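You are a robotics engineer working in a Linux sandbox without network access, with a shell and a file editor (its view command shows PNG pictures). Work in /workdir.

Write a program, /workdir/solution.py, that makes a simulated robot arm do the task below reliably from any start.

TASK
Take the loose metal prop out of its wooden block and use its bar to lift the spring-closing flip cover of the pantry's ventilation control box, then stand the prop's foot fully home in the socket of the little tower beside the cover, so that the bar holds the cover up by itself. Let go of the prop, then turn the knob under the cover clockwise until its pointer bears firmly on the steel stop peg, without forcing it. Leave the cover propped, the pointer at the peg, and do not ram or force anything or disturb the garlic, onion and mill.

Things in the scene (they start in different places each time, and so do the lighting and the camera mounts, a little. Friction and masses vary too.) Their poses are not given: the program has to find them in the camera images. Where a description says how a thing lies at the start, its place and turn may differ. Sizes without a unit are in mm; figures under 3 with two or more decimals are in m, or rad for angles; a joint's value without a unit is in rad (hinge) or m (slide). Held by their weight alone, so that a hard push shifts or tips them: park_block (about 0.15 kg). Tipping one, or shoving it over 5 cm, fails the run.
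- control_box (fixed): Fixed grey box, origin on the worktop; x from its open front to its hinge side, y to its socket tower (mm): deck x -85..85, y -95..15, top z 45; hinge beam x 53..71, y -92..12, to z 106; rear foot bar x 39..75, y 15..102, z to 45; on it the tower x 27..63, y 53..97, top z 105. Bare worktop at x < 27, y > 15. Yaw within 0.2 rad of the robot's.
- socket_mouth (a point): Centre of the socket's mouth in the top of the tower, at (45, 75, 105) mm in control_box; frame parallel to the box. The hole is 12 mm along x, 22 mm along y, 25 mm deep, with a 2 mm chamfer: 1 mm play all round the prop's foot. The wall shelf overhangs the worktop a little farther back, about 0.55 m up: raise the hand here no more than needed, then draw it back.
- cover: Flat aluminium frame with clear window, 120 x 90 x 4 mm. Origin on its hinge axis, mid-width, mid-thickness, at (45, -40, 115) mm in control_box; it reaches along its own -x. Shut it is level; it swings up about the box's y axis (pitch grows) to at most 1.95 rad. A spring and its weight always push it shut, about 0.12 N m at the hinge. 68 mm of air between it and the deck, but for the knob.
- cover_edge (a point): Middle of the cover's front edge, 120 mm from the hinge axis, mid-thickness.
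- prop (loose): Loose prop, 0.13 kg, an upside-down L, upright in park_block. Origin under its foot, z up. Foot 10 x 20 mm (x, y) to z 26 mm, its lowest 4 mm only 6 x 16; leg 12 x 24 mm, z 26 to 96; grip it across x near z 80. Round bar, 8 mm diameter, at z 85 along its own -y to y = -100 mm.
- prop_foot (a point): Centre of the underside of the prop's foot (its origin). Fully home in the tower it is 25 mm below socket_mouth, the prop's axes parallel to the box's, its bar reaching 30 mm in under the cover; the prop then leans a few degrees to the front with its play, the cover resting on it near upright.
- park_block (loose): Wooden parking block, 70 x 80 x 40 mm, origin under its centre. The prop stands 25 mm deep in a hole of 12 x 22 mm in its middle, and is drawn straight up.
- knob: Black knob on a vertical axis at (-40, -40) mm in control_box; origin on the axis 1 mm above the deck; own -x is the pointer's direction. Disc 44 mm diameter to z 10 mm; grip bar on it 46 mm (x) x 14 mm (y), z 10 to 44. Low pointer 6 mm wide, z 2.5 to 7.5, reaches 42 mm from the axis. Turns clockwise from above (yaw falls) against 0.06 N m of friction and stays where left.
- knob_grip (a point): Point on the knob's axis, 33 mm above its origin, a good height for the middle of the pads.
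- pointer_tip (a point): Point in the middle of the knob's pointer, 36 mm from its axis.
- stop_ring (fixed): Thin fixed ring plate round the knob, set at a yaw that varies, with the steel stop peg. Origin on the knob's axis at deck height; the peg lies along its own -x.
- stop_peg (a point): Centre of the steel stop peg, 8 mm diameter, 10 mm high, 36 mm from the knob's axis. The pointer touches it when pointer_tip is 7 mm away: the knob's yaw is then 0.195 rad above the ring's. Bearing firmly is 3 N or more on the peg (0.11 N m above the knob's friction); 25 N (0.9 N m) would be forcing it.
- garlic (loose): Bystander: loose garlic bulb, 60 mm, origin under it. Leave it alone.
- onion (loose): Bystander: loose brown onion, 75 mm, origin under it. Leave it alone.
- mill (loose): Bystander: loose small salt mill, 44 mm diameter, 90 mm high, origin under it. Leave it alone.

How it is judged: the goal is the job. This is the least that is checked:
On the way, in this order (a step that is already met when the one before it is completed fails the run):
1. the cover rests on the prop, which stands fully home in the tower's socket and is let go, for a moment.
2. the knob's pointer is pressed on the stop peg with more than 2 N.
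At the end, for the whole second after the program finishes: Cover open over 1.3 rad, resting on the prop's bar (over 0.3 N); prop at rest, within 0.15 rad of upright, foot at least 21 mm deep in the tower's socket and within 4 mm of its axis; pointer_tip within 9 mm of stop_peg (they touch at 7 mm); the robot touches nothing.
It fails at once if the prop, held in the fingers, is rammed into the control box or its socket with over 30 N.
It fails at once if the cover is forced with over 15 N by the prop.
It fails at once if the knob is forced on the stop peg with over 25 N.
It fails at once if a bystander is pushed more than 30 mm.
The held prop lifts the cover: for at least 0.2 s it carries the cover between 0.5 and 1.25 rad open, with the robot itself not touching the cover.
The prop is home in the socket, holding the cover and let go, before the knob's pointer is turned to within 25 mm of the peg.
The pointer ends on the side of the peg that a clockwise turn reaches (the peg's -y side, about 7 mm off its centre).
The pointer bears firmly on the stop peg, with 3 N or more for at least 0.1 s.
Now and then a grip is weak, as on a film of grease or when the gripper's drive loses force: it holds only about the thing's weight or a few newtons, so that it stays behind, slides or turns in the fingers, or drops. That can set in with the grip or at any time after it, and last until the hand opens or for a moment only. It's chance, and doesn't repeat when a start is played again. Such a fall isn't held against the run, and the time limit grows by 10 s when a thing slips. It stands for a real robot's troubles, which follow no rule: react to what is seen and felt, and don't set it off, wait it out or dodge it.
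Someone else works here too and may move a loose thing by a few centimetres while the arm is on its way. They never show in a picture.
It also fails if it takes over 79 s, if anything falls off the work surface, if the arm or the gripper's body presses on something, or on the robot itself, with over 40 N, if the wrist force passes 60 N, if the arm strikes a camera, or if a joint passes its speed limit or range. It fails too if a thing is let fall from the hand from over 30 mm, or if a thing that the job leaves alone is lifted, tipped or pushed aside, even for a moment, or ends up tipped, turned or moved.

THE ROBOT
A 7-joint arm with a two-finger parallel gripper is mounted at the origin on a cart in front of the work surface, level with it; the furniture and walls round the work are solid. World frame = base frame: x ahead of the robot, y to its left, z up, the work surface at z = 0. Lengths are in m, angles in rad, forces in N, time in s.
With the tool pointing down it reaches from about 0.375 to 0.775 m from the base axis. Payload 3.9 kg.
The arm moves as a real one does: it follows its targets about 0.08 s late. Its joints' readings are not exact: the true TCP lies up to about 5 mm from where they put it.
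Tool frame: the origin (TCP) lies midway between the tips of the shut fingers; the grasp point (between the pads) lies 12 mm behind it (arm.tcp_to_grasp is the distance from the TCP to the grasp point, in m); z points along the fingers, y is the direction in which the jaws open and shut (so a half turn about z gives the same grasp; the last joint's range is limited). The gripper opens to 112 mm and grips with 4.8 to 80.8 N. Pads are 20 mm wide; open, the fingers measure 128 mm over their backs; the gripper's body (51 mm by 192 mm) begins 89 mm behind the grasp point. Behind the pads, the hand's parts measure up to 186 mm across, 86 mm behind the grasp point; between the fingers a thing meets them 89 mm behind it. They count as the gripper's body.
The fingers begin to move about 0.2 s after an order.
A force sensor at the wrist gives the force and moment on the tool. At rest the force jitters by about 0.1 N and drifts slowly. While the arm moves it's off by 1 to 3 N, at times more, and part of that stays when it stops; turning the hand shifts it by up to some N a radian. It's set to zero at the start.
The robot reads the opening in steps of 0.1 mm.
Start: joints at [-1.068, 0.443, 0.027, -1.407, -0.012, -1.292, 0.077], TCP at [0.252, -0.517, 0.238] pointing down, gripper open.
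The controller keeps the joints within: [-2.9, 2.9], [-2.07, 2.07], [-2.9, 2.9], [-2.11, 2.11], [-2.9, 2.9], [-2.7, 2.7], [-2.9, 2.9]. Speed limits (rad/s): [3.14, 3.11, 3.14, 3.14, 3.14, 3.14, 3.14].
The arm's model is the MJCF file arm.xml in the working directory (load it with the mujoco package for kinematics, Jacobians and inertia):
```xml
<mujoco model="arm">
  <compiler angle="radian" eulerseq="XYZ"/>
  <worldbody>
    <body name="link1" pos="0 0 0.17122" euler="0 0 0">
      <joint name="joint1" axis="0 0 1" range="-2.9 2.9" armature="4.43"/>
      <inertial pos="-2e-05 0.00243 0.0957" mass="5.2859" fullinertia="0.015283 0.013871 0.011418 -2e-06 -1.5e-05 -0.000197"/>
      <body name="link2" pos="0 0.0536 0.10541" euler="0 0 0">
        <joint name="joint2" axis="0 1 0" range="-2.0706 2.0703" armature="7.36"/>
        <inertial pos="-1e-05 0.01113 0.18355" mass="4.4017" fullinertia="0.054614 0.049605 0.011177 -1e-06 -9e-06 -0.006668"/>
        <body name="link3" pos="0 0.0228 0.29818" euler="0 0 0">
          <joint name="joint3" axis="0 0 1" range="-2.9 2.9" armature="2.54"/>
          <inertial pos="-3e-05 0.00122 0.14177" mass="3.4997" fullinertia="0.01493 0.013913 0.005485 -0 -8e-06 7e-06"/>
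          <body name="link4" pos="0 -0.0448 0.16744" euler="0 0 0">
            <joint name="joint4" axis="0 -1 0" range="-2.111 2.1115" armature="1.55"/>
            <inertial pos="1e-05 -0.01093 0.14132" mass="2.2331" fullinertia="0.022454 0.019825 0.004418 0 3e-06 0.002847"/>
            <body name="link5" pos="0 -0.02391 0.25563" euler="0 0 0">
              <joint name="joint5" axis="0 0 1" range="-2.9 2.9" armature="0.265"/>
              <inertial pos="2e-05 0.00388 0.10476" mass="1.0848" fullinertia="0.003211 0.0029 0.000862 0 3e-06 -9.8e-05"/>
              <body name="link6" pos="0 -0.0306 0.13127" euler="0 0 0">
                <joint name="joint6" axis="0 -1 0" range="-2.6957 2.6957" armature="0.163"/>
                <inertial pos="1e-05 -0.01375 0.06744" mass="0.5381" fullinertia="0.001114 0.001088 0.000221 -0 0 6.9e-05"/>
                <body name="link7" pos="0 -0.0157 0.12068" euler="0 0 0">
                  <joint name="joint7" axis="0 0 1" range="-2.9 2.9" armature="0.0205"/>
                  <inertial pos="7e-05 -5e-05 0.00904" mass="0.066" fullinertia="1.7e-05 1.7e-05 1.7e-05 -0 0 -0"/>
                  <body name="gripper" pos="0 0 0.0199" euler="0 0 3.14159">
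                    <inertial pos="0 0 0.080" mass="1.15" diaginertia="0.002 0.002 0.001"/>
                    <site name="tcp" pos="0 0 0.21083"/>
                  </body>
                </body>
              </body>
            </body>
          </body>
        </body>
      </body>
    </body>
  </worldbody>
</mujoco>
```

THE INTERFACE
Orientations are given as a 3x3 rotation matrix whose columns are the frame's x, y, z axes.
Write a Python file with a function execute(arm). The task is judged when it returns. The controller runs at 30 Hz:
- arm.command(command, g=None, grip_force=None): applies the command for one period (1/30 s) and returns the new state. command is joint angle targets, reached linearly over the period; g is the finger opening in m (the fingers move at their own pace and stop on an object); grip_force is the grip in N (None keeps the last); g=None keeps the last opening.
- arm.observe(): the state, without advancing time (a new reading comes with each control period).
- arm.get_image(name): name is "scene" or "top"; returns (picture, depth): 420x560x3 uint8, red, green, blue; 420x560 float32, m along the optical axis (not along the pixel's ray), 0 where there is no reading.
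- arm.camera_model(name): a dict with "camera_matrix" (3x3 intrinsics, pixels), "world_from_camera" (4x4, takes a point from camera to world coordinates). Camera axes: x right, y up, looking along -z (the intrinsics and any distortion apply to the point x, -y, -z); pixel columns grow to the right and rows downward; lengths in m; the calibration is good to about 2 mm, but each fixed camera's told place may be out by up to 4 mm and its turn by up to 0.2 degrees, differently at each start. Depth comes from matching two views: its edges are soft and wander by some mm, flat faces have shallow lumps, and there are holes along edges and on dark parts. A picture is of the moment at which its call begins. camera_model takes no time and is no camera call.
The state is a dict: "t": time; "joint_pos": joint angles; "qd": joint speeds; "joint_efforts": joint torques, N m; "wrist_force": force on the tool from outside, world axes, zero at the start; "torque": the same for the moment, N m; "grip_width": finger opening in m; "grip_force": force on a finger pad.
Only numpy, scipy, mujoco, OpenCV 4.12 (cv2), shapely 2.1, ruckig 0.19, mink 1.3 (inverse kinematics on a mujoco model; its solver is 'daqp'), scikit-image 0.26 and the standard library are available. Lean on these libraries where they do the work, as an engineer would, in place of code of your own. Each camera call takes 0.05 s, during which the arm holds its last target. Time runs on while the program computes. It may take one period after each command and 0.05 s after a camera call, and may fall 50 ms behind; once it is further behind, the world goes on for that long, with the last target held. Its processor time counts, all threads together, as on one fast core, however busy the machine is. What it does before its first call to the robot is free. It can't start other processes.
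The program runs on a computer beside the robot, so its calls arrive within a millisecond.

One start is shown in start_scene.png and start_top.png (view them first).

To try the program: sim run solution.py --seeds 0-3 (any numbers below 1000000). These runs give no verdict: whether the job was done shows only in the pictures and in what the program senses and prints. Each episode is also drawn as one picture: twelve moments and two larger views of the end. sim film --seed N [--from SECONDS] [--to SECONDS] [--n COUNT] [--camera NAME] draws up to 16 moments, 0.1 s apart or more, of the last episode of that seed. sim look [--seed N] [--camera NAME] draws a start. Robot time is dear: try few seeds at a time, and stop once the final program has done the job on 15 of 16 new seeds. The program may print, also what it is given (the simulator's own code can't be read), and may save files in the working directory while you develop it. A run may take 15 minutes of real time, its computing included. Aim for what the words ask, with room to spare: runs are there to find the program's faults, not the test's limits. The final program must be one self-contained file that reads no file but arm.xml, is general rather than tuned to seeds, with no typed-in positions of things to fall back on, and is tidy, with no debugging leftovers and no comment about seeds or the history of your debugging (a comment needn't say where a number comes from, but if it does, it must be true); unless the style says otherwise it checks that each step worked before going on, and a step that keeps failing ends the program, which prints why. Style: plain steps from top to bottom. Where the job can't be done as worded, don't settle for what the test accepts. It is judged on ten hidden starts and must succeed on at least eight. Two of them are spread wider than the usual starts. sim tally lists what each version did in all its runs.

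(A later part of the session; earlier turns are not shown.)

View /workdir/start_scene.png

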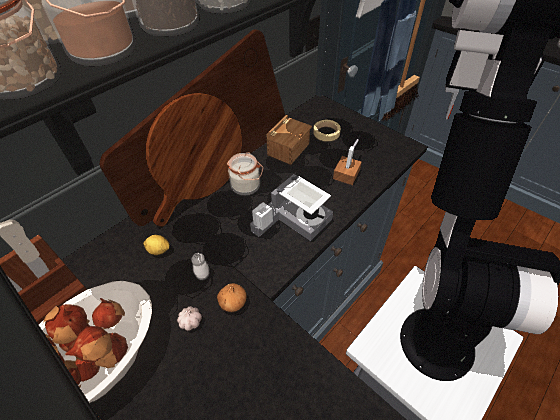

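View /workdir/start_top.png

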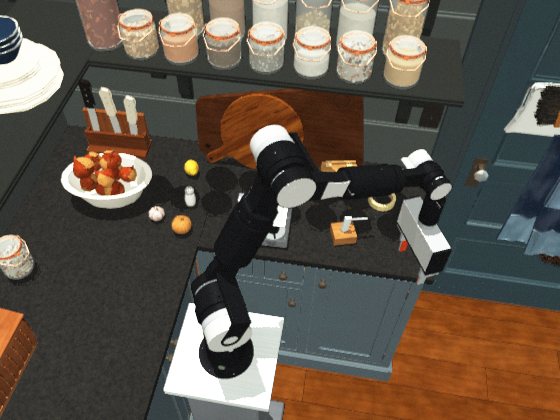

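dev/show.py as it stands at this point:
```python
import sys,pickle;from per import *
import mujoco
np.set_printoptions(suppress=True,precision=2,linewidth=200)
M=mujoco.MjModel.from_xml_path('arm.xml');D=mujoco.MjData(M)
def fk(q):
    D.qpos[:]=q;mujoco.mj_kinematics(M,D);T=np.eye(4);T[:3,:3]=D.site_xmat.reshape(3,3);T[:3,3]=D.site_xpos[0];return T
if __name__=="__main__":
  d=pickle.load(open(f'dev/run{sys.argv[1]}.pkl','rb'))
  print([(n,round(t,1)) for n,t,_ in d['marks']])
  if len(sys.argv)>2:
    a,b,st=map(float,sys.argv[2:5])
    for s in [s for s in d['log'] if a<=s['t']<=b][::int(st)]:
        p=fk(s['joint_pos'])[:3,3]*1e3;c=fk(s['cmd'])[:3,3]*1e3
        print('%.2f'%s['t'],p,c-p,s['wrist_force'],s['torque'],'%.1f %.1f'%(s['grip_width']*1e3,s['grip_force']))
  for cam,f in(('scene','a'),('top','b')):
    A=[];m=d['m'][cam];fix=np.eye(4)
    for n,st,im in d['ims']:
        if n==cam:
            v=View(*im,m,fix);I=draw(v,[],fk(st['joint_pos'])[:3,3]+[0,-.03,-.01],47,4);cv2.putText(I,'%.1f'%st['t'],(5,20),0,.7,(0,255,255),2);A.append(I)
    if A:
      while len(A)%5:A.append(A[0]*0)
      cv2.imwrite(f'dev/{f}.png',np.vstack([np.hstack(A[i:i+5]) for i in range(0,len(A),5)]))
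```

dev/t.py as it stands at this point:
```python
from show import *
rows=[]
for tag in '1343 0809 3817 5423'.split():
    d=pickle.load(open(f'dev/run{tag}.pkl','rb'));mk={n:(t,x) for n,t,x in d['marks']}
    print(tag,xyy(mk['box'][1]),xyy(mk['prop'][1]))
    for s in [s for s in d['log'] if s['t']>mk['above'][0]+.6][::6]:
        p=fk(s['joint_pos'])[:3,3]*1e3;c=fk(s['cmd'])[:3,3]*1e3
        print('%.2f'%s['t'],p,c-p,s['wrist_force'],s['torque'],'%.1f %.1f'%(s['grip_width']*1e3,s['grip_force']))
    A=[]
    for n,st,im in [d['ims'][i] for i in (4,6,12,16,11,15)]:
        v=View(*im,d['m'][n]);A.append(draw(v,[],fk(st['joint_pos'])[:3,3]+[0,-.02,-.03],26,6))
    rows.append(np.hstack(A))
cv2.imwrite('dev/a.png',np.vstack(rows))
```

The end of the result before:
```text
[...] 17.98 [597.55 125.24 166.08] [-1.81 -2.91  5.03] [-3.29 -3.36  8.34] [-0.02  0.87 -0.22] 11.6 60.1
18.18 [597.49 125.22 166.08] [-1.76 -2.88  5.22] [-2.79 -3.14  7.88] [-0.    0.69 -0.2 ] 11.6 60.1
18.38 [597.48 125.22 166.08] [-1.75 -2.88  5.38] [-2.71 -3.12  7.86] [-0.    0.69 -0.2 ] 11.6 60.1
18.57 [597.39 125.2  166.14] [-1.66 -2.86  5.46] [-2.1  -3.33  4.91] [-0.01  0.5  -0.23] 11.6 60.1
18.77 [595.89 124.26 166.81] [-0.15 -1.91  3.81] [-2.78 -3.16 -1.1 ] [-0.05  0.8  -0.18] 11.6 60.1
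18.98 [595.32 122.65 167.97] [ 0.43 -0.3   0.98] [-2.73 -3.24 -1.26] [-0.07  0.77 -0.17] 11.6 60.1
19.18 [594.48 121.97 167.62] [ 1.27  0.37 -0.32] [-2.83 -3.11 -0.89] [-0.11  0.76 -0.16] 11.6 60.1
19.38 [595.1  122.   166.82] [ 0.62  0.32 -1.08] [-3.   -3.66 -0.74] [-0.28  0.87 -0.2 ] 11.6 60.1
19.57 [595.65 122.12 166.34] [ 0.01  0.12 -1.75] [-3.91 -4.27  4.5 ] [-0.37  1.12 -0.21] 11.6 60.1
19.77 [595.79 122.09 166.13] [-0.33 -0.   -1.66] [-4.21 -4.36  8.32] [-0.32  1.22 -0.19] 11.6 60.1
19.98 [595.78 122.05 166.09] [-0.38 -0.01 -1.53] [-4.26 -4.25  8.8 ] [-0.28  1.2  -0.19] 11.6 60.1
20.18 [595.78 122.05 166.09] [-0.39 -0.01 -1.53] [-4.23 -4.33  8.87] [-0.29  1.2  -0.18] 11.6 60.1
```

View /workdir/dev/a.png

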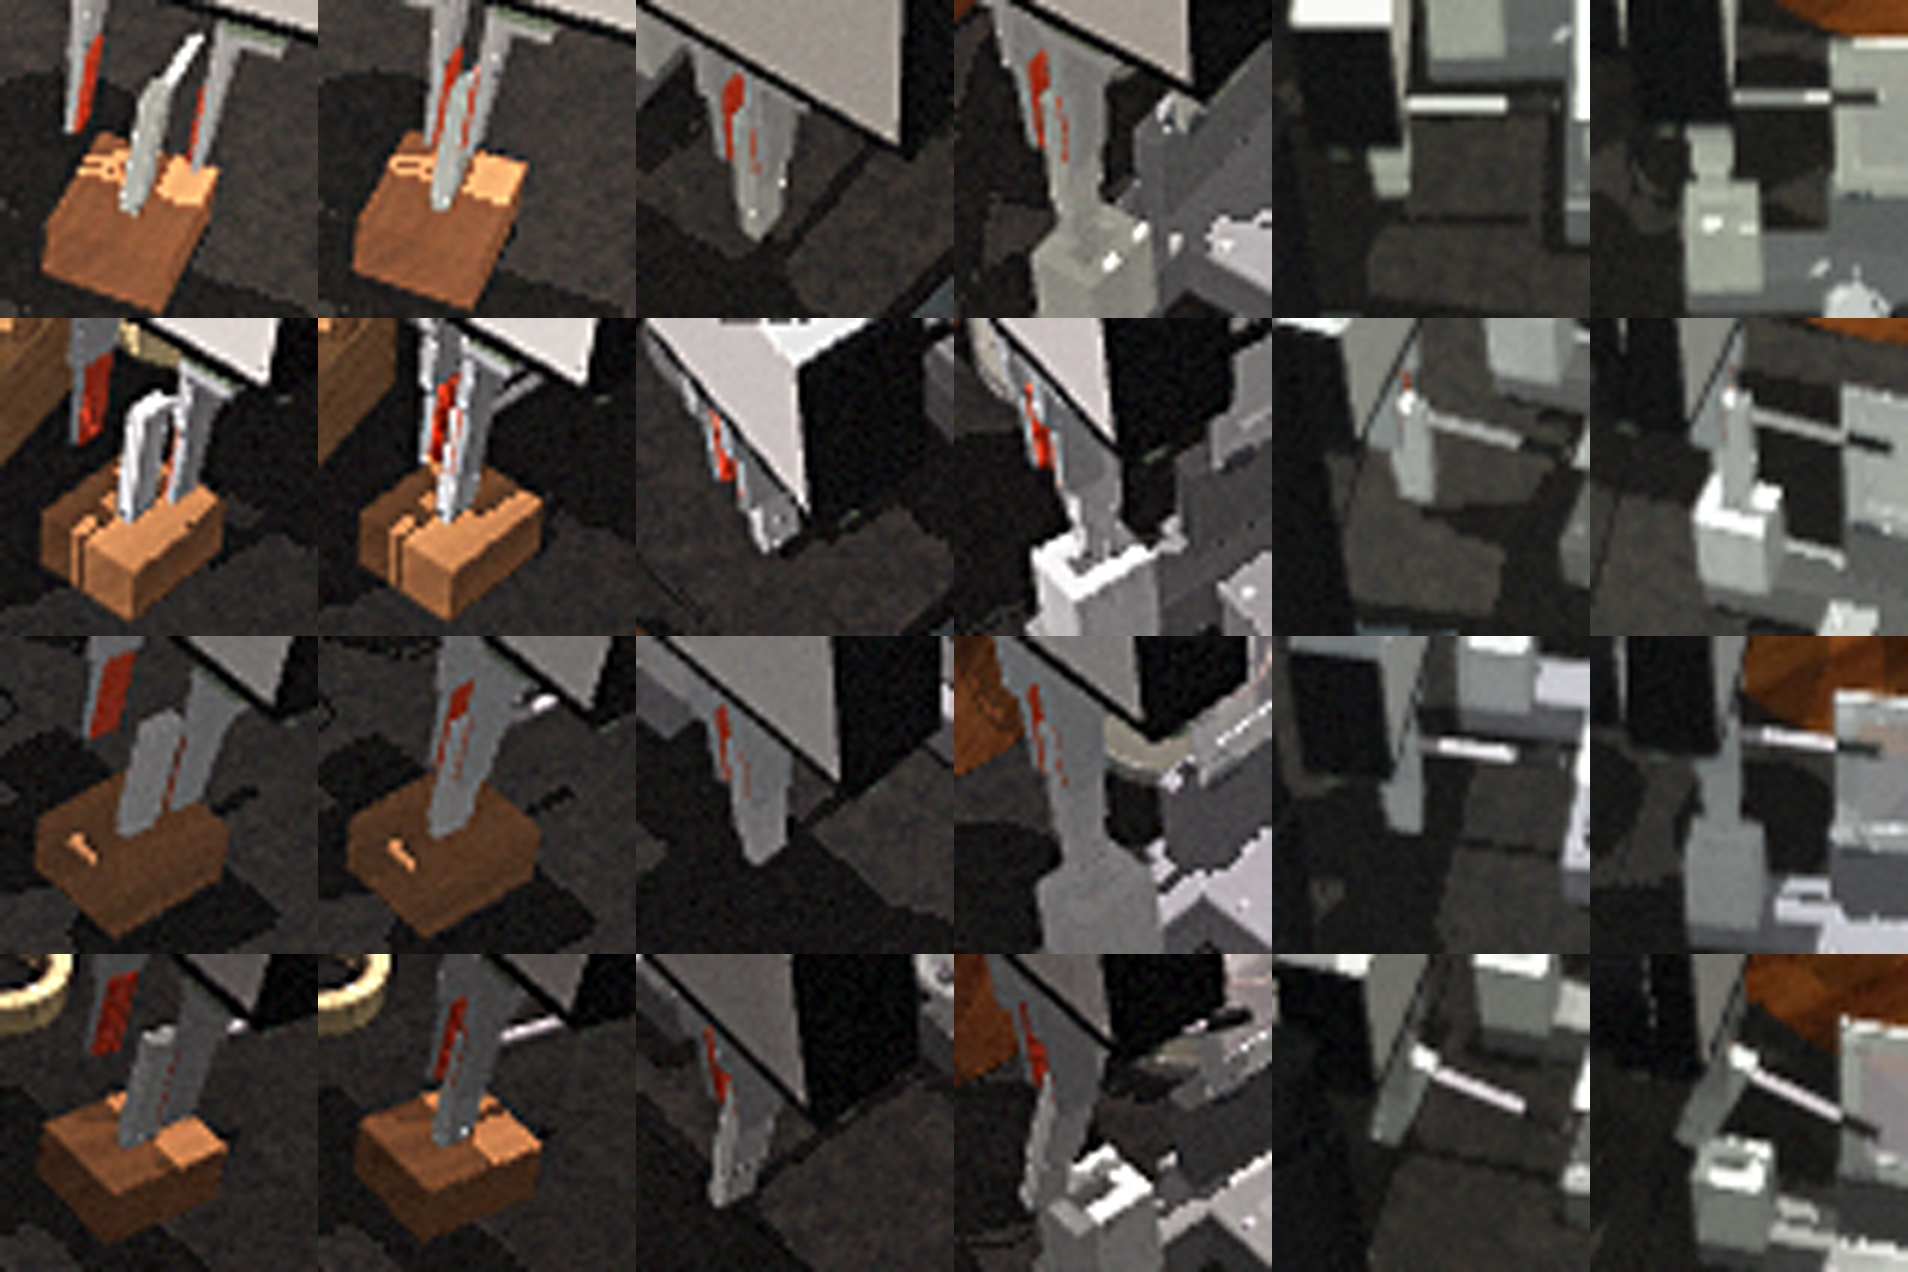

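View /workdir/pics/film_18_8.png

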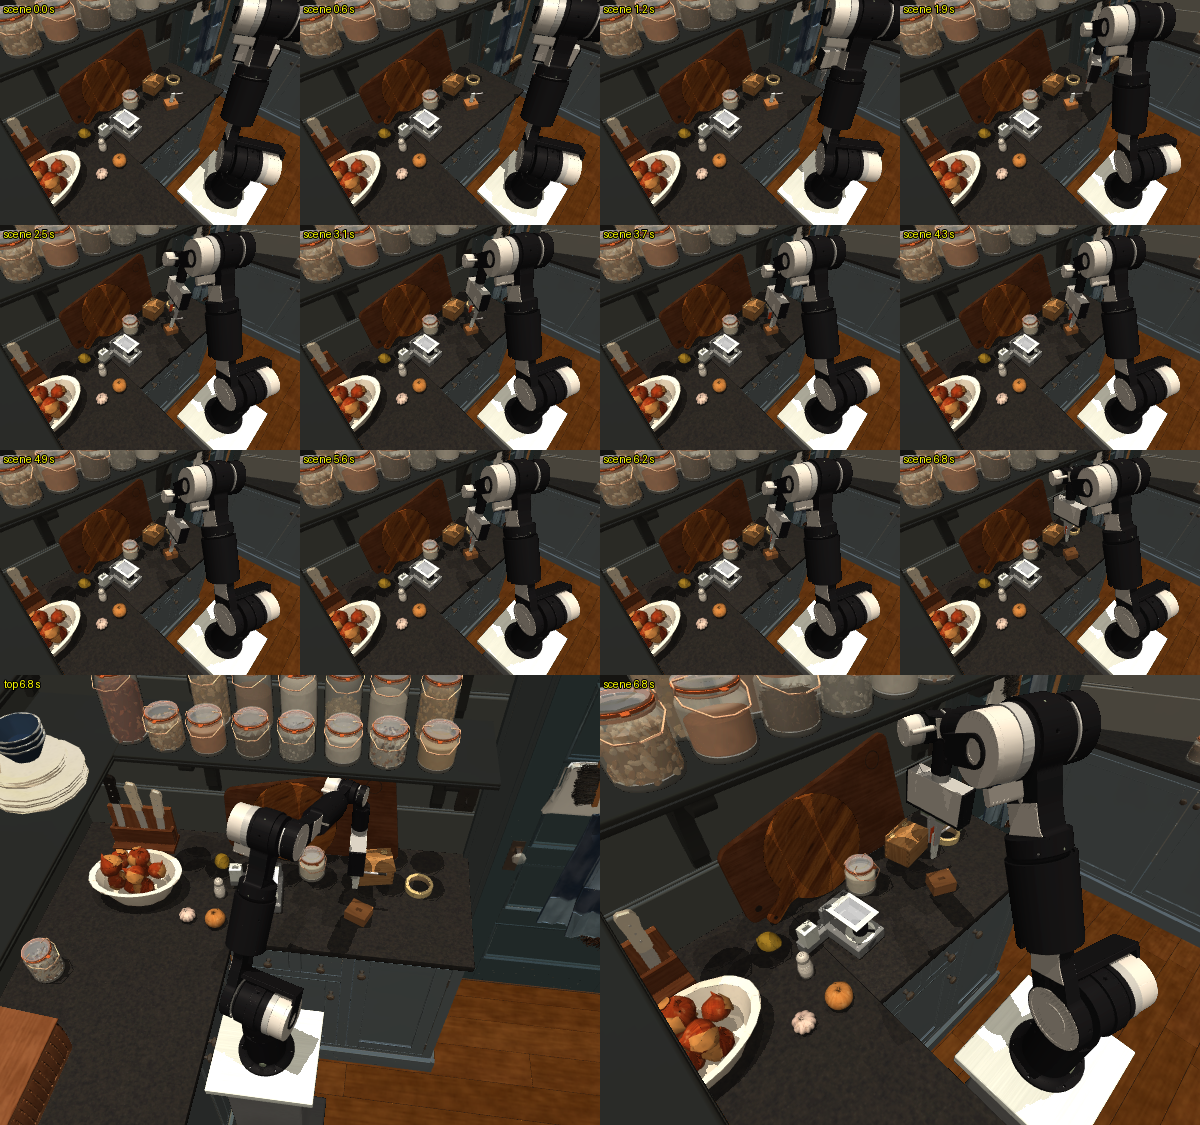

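```bash
cd /workdir; cat > dev/t.py <<'E'
from show import *
for tag in '5423 0809 4635 9390 5911 1343 3817'.split():
    d=pickle.load(open(f'dev/run{tag}.pkl','rb'));mk={n:(t,x) for n,t,x in d['marks']}
    print(tag,{k:round(v[0],1) for k,v in mk.items()});last=None
    for s in d['log']:
        k=(round(s['grip_width']*1e3,1),round(s['grip_force']/2))
        if s['t']>mk['down'][0]+.8 and k!=last or (tag in('5423','0809') and mk['closed'][0]<s['t']<mk['out'][0]+.3):
            print('  %.2f'%s['t'],fk(s['joint_pos'])[:3,3]*1e3,s['wrist_force'],s['torque'],'%.1f %.1f'%(s['grip_width']*1e3,s['grip_force']))
        last=k
rows=[]
for tag in '5423 0809 4635 9390 5911'.split():
    d=pickle.load(open(f'dev/run{tag}.pkl','rb'));A=[]
    for n,st,im in [d['ims'][i] for i in (6,8,10,5,7,9,11)]:
        v=View(*im,d['m'][n]);A.append(draw(v,[],fk(st['joint_pos'])[:3,3]+[0,-.02,-.02],27,5))
    rows.append(np.hstack(A))
cv2.imwrite('dev/a.png',np.vstack(rows))
E
python dev/t.py
```

View /workdir/dev/a.png

```text
5423 {'box': 0.5, 'hover': 2.5, 'prop': 2.9, 'down': 3.7, 'closed': 4.9, 'out': 5.9, 'over': 9.1, 'low': 10.4, 'under': 11.4, 'above': 13.6, 'in': 19.8}
  4.54 [ 522.62 -356.39   74.86] [-0.18 -4.07 -0.22] [-0.37  0.05  0.15] 23.8 0.0
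  4.58 [ 522.63 -356.39   74.86] [-0.26 -4.19 -0.09] [-0.37  0.04  0.14] 19.6 0.0
  4.61 [ 522.6  -356.38   74.86] [-0.58 -4.05 -0.29] [-0.32  0.1   0.15] 15.4 0.2
  4.64 [ 522.51 -356.35   74.86] [-6.17 -2.77  2.66] [-0.05  0.55  0.21] 11.6 54.2
  4.67 [ 522.71 -356.4    74.87] [-0.46 -3.71  0.42] [-0.36  0.08  0.15] 11.6 59.4
  4.84 [ 522.72 -356.41   74.85] [ 0.13 -4.13 -0.51] [-0.38 -0.06  0.15] 11.8 48.2
  4.88 [ 522.73 -356.42   74.87] [-0.1  -4.2  -0.14] [-0.34 -0.03  0.15] 11.8 32.9
  4.91 [ 522.73 -356.41   74.86] [-0.05 -4.08 -0.23] [-0.34 -0.01  0.14] 11.9 30.0
  4.94 [ 522.72 -356.41   74.86] [ 0.05 -4.01 -0.07] [-0.33 -0.02  0.15] 11.9 29.3
  4.97 [ 522.72 -356.41   74.86] [-0.07 -4.   -0.19] [-0.36 -0.02  0.15] 11.9 29.2
  5.01 [ 522.72 -356.41   74.86] [ 0.01 -4.17  0.11] [-0.34 -0.03  0.15] 11.9 29.1
  5.04 [ 522.72 -356.41   74.86] [ 0.17 -3.93 -0.12] [-0.35 -0.01  0.15] 11.9 29.1
  5.08 [ 522.72 -356.41   74.87] [-0.01 -3.99 -0.11] [-0.34 -0.02  0.15] 11.9 29.1
  5.11 [ 522.72 -356.41   74.86] [ 0.04 -4.03  0.02] [-0.34 -0.02  0.15] 11.9 29.1
  5.24 [ 522.85 -356.5    75.42] [-0.29 -4.1  -1.62] [-0.35  0.06  0.16] 11.9 29.1
  5.28 [ 522.88 -356.52   75.55] [-0.27 -4.11 -1.65] [-0.34  0.05  0.14] 11.9 29.1
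  5.31 [ 522.91 -356.55   75.68] [-0.12 -4.17 -1.99] [-0.35  0.1   0.14] 11.9 29.1
  5.34 [ 522.95 -356.58   75.9 ] [-0.48 -3.83 -2.37] [-0.35  0.13  0.16] 11.9 29.1
  5.38 [ 523.06 -356.66   76.35] [-0.69 -3.82 -2.24] [-0.34  0.14  0.15] 11.9 29.1
  5.41 [ 523.18 -356.74   77.18] [ 0.76 -4.41 -2.4 ] [-0.45 -0.02  0.14] 11.9 29.1
  5.44 [ 522.66 -356.37   78.45] [ 0.17 -4.79 -2.96] [-0.53  0.    0.14] 11.9 29.1
  5.47 [ 521.82 -355.73   80.33] [-0.37 -4.14 -3.31] [-0.44  0.1   0.16] 11.9 29.1
  5.51 [ 521.45 -355.41   82.89] [-0.67 -3.97 -2.33] [-0.38  0.06  0.16] 11.9 29.1
  5.54 [ 521.55 -355.43   85.89] [-0.21 -3.98 -2.32] [-0.39  0.08  0.16] 11.9 29.1
  5.58 [ 521.89 -355.59   89.08] [ 0.4  -4.06 -2.08] [-0.38  0.04  0.15] 11.9 29.1
  5.61 [ 522.26 -355.79   92.28] [ 0.09 -4.15 -2.29] [-0.39  0.04  0.15] 11.9 29.1
  5.64 [ 522.57 -355.94   95.39] [-0.49 -4.08 -1.75] [-0.38  0.03  0.15] 11.9 29.1
  5.67 [ 522.78 -356.03   98.38] [-0.16 -4.63 -2.02] [-0.38  0.01  0.15] 11.9 29.1
  5.71 [ 522.92 -356.07  101.27] [ 0.01 -4.18 -1.16] [-0.38  0.02  0.15] 11.9 29.1
  5.74 [ 523.   -356.08  104.05] [-0.1  -3.58 -1.66] [-0.37  0.04  0.15] 11.9 29.1
  5.78 [ 523.07 -356.07  106.77] [-0.13 -3.77 -1.38] [-0.36  0.04  0.15] 11.9 29.1
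  5.81 [ 523.13 -356.06  109.4 ] [-0.36 -4.38 -0.95] [-0.38  0.05  0.16] 11.9 29.1
  5.84 [ 523.23 -356.09  111.84] [-0.34 -4.05 -0.78] [-0.36  0.06  0.15] 11.9 29.1
  5.88 [ 523.36 -356.15  113.91] [-0.5  -4.28 -0.77] [-0.35  0.04  0.15] 11.9 29.1
  5.91 [ 523.51 -356.23  115.43] [-0.4  -3.88 -0.67] [-0.34  0.04  0.15] 11.9 29.1
  5.94 [ 523.61 -356.28  116.32] [-0.36 -3.87 -1.2 ] [-0.36  0.03  0.14] 11.9 29.1
  5.97 [ 523.62 -356.28  116.65] [ 0.01 -3.98 -1.3 ] [-0.36  0.03  0.14] 11.9 29.1
  6.01 [ 523.53 -356.22  116.64] [-0.17 -3.81 -2.09] [-0.35  0.06  0.15] 11.9 29.1
  6.04 [ 523.49 -356.19  116.66] [ 0.06 -4.07 -1.67] [-0.36  0.03  0.13] 11.9 29.1
  6.08 [ 523.47 -356.17  116.65] [-0.11 -3.89 -1.88] [-0.35  0.04  0.15] 11.9 29.1
  6.11 [ 523.46 -356.17  116.66] [-0.13 -4.1  -1.76] [-0.36  0.03  0.14] 11.9 29.1
  6.14 [ 523.46 -356.16  116.65] [-0.06 -3.74 -1.78] [-0.36  0.04  0.14] 11.9 29.1
  12.34 [506.14 134.01 119.61] [-0.5  -2.67 -2.61] [0.06 0.08 0.11] 11.6 60.0
0809 {'box': 0.5, 'hover': 2.7, 'prop': 3.1, 'down': 3.9, 'closed': 5.1, 'out': 6.1, 'over': 9.1, 'low': 10.4, 'under': 11.4, 'above': 13.6, 'in': 19.8}
  4.71 [ 578.39 -253.85   74.9 ] [-1.84  1.4   0.42] [-0.12 -0.02  0.02] 23.8 0.0
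  4.74 [ 578.4  -253.85   74.9 ] [-1.85  1.35  0.23] [-0.11 -0.01  0.02] 19.6 0.0
  4.78 [ 578.41 -253.86   74.9 ] [-0.74  1.54  0.16] [-0.08 -0.12  0.01] 15.4 0.1
  4.81 [ 578.43 -253.86   74.91] [ 0.16  1.41 -0.2 ] [-0.11 -0.05 -0.04] 11.6 49.8
  4.84 [ 578.4  -253.86   74.9 ] [-1.82  1.63  0.86] [-0.06  0.06  0.02] 11.5 59.9
  5.11 [ 578.4  -253.85   74.9 ] [-1.93  1.51  0.84] [-0.05  0.05  0.02] 11.5 59.9
  5.14 [ 578.4  -253.85   74.9 ] [-1.93  1.6   1.12] [-0.04  0.07  0.02] 11.5 59.9
  5.17 [ 578.4  -253.85   74.9 ] [-2.04  1.77  0.87] [-0.05  0.06  0.03] 11.5 59.9
  5.21 [ 578.39 -253.85   74.9 ] [-2.03  1.5   1.08] [-0.05  0.06  0.03] 11.5 59.9
  5.24 [ 578.4  -253.85   74.9 ] [-2.    1.63  0.78] [-0.05  0.06  0.02] 11.5 59.9
  5.28 [ 578.4  -253.85   74.9 ] [-2.03  1.5   0.95] [-0.05  0.07  0.02] 11.5 59.9
  5.41 [ 578.5  -253.89   75.25] [-1.9   1.8  -0.85] [-0.09  0.    0.01] 11.5 59.9
  5.44 [ 578.54 -253.91   75.41] [-1.94  1.74 -0.83] [-0.08  0.    0.02] 11.5 59.9
  5.47 [ 578.59 -253.93   75.58] [-1.73  1.56 -1.04] [-0.07  0.01  0.02] 11.5 59.9
  5.51 [ 578.67 -253.96   75.83] [-2.22  1.64 -1.1 ] [-0.05  0.    0.02] 11.5 59.9
  5.54 [ 578.8  -254.01   76.3 ] [-2.31  1.78 -1.29] [-0.02 -0.    0.01] 11.5 59.9
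  5.58 [ 578.96 -254.08   77.14] [-1.27  1.69 -1.36] [-0.07 -0.11  0.01] 11.5 59.9
  5.61 [ 578.39 -253.84   78.43] [-1.55  1.19 -1.76] [-0.23 -0.07  0.01] 11.5 59.9
  5.64 [ 577.62 -253.45   80.37] [-2.05  1.77 -2.  ] [-0.16 -0.03  0.01] 11.5 59.9
  5.67 [ 577.26 -253.25   82.97] [-1.78  1.19 -1.99] [-0.14 -0.02 -0.  ] 11.5 59.9
  5.71 [ 577.35 -253.25   85.99] [-1.39  0.97 -1.2 ] [-0.17  0.02  0.01] 11.5 59.9
  5.74 [ 577.66 -253.33   89.18] [-1.44  1.05 -0.94] [-0.13 -0.    0.01] 11.5 59.9
  5.78 [ 577.99 -253.43   92.35] [-1.66  0.97 -0.56] [-0.13 -0.02  0.02] 11.5 59.9
  5.81 [ 578.28 -253.51   95.44] [-1.65  1.42 -1.41] [-0.11 -0.02  0.01] 11.5 59.9
  5.84 [ 578.48 -253.56   98.41] [-1.85  1.33 -0.61] [-0.11 -0.02  0.01] 11.5 59.9
  5.88 [ 578.61 -253.57  101.28] [-1.58  0.75 -0.86] [-0.11 -0.01  0.01] 11.5 59.9
  5.91 [ 578.69 -253.57  104.06] [-1.65  0.86 -0.78] [-0.11 -0.01  0.02] 11.5 59.9
  5.94 [ 578.75 -253.55  106.79] [-2.08  1.16 -1.12] [-0.11 -0.01  0.01] 11.5 59.9
  5.97 [ 578.81 -253.54  109.42] [-2.02  1.66 -1.06] [-0.11 -0.01  0.01] 11.5 59.9
  6.01 [ 578.9  -253.56  111.85] [-2.    1.33 -0.87] [-0.1   0.    0.03] 11.5 59.9
  6.04 [ 579.04 -253.59  113.92] [-1.93  1.8  -0.35] [-0.12 -0.01  0.03] 11.5 59.9
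  6.08 [ 579.2  -253.64  115.44] [-2.05  1.36 -0.04] [-0.11 -0.01  0.02] 11.5 59.9
  6.11 [ 579.31 -253.68  116.34] [-1.73  1.42 -0.5 ] [-0.11 -0.02  0.01] 11.5 59.9
  6.14 [ 579.3  -253.67  116.66] [-1.83  1.4  -0.67] [-0.13 -0.02  0.02] 11.5 59.9
  6.17 [ 579.2  -253.62  116.65] [-1.9   1.57 -1.26] [-0.11  0.01  0.02] 11.5 59.9
  6.21 [ 579.16 -253.6   116.67] [-1.73  1.37 -0.97] [-0.12 -0.02  0.02] 11.5 59.9
  6.24 [ 579.13 -253.59  116.66] [-1.85  1.42 -1.28] [-0.12  0.01  0.02] 11.5 59.9
  6.28 [ 579.13 -253.59  116.66] [-1.67  1.37 -1.13] [-0.12 -0.01  0.02] 11.5 59.9
  6.31 [ 579.13 -253.59  116.66] [-1.81  1.5  -1.23] [-0.11 -0.01  0.02] 11.5 59.9
4635 {'box': 0.5, 'hover': 2.7, 'prop': 3.1, 'down': 3.9, 'closed': 5.1, 'out': 6.1, 'over': 8.3, 'low': 9.6, 'under': 10.6, 'above': 12.8, 'in': 17.6}
  4.70 [ 427.84 -159.19   74.86] [4.63 1.86 0.14] [-0.03 -0.15  0.05] 23.8 0.0
  4.73 [ 427.85 -159.19   74.86] [4.49 2.13 0.11] [-0.04 -0.14  0.04] 19.6 0.0
  4.77 [ 427.84 -159.19   74.85] [4.42 1.95 0.09] [-0.04 -0.14  0.04] 15.4 0.0
  4.80 [ 427.85 -159.19   74.86] [4.72 1.65 0.16] [-0.07 -0.06 -0.01] 11.8 56.2
  4.83 [ 427.83 -159.19   74.85] [4.47 1.95 0.32] [-0.02 -0.07  0.04] 11.8 60.0
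  12.13 [544.03  98.38 168.66] [ 3.38  1.98 -2.14] [ 0.23  0.09 -0.03] 11.6 60.0
  12.73 [598.41  89.65 177.45] [ 4.09  1.67 -1.08] [ 0.07  0.04 -0.06] 11.8 60.0
  12.77 [599.43  89.41 176.54] [ 4.08  1.56 -1.1 ] [ 0.07  0.05 -0.05] 11.6 60.0
  15.43 [599.61  88.54 158.39] [ 3.37  1.44 -0.6 ] [ 0.05  0.03 -0.07] 11.8 60.0
  17.17 [599.72  88.81 140.97] [ 3.23  1.58 -0.24] [ 0.02  0.01 -0.1 ] 11.6 60.0
9390 {'box': 0.4, 'hover': 2.6, 'prop': 3.0, 'down': 3.8, 'closed': 5.0, 'out': 6.0, 'over': 8.9, 'low': 10.2, 'under': 11.2, 'above': 13.4, 'in': 18.1}
  4.58 [ 434.3  -336.36   74.92] [-3.4  -4.33  0.01] [-0.24  0.12 -0.19] 23.8 0.0
  4.62 [ 434.28 -336.36   74.92] [-4.2  -4.12  0.24] [-0.2   0.2  -0.19] 19.6 0.1
  4.65 [ 434.3  -336.35   74.92] [-3.55 -4.2  -0.13] [-0.21  0.13 -0.18] 15.4 0.0
  4.68 [ 434.12 -336.32   74.86] [-7.2  -3.16 -1.58] [-0.03 -0.15 -0.2 ] 11.8 50.8
  4.72 [ 434.48 -336.29   74.89] [-3.   -3.36 -0.75] [-0.24 -0.05 -0.2 ] 11.6 59.5
5911 {'box': 0.5, 'hover': 2.5, 'prop': 2.9, 'down': 3.7, 'closed': 4.9, 'out': 5.9, 'over': 9.2, 'low': 10.5, 'under': 11.5, 'above': 13.7, 'in': 18.1}
  4.53 [ 526.68 -393.33   74.75] [-3.31 -0.54 -0.26] [-0.1   0.11  0.04] 23.8 0.0
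  4.56 [ 526.68 -393.33   74.75] [-3.63 -0.5  -0.24] [-0.11  0.11  0.06] 19.6 0.0
  4.59 [ 526.71 -393.35   74.75] [-3.22 -0.34 -0.11] [-0.12  0.06  0.05] 15.4 0.1
  4.62 [ 526.86 -393.46   74.77] [ 1.4  -4.09 -1.43] [-0.18 -0.3   0.03] 11.8 55.6
  4.66 [ 526.82 -393.46   74.74] [-2.96 -0.67  0.36] [-0.08  0.1   0.05] 11.8 59.3
  4.83 [ 526.78 -393.41   74.74] [-4.51  0.57  0.3 ] [0.02 0.29 0.07] 11.9 33.7
  4.86 [ 526.79 -393.43   74.74] [-4.01  0.09  0.26] [-0.04  0.24  0.05] 12.0 10.7
  4.89 [ 526.79 -393.43   74.74] [-3.87  0.06  0.4 ] [-0.02  0.23  0.07] 12.0 5.0
  5.39 [ 527.29 -393.79   77.22] [-2.55 -1.15 -2.19] [-0.24  0.04  0.05] 11.8 60.0
  12.32 [488.22 110.72 106.67] [-4.02 -0.27 -2.71] [0.12 0.19 0.01] 11.6 60.0
  16.46 [584.48  99.52 157.72] [-3.86 -0.72 -0.7 ] [-0.04  0.05 -0.07] 11.8 60.0
  16.49 [584.48  99.53 157.47] [-3.65 -0.84 -0.56] [-0.04  0.06 -0.08] 11.6 60.0
1343 {'box': 0.5, 'hover': 2.8, 'prop': 3.2, 'down': 4.0, 'closed': 5.2, 'out': 6.3, 'over': 8.8, 'low': 10.1, 'under': 11.1, 'above': 13.3, 'in': 19.6}
  4.88 [ 500.04 -251.74   74.91] [-3.74  5.49  0.13] [-0.08 -0.02  0.06] 23.8 0.0
  4.92 [ 500.04 -251.75   74.91] [-3.63  5.4   0.2 ] [-0.08 -0.    0.06] 19.6 0.0
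  4.95 [ 500.04 -251.74   74.91] [-3.62  5.37  0.21] [-0.08 -0.05  0.06] 15.4 0.0
  4.98 [ 499.87 -251.75   74.86] [-7.45  6.58  0.04] [ 0.56 -0.2   0.04] 11.8 51.6
  5.02 [ 500.27 -251.55   74.88] [-3.29  6.58 -0.06] [-0.01 -0.18  0.05] 11.8 59.7
3817 {'box': 0.5, 'hover': 2.6, 'prop': 3.0, 'down': 3.8, 'closed': 5.0, 'out': 6.0, 'over': 8.6, 'low': 9.9, 'under': 10.9, 'above': 13.1, 'in': 19.4}
  4.64 [ 513.27 -262.43   74.86] [-1.89 -0.86 -0.23] [-0.12  0.05  0.01] 23.8 0.0
  4.67 [ 513.26 -262.42   74.86] [-2.16 -0.73 -0.02] [-0.1   0.09  0.02] 19.6 0.1
  4.71 [ 513.25 -262.43   74.86] [-1.99 -0.73 -0.01] [-0.11  0.11  0.02] 15.4 0.2
  4.74 [ 513.1  -262.39   74.76] [-4.53 -0.04 -2.96] [-0.2  -0.18 -0.04] 11.8 51.5
  4.78 [ 513.44 -262.43   74.8 ] [-3.48  0.5  -0.78] [-0.05  0.12  0.04] 11.8 59.6
```

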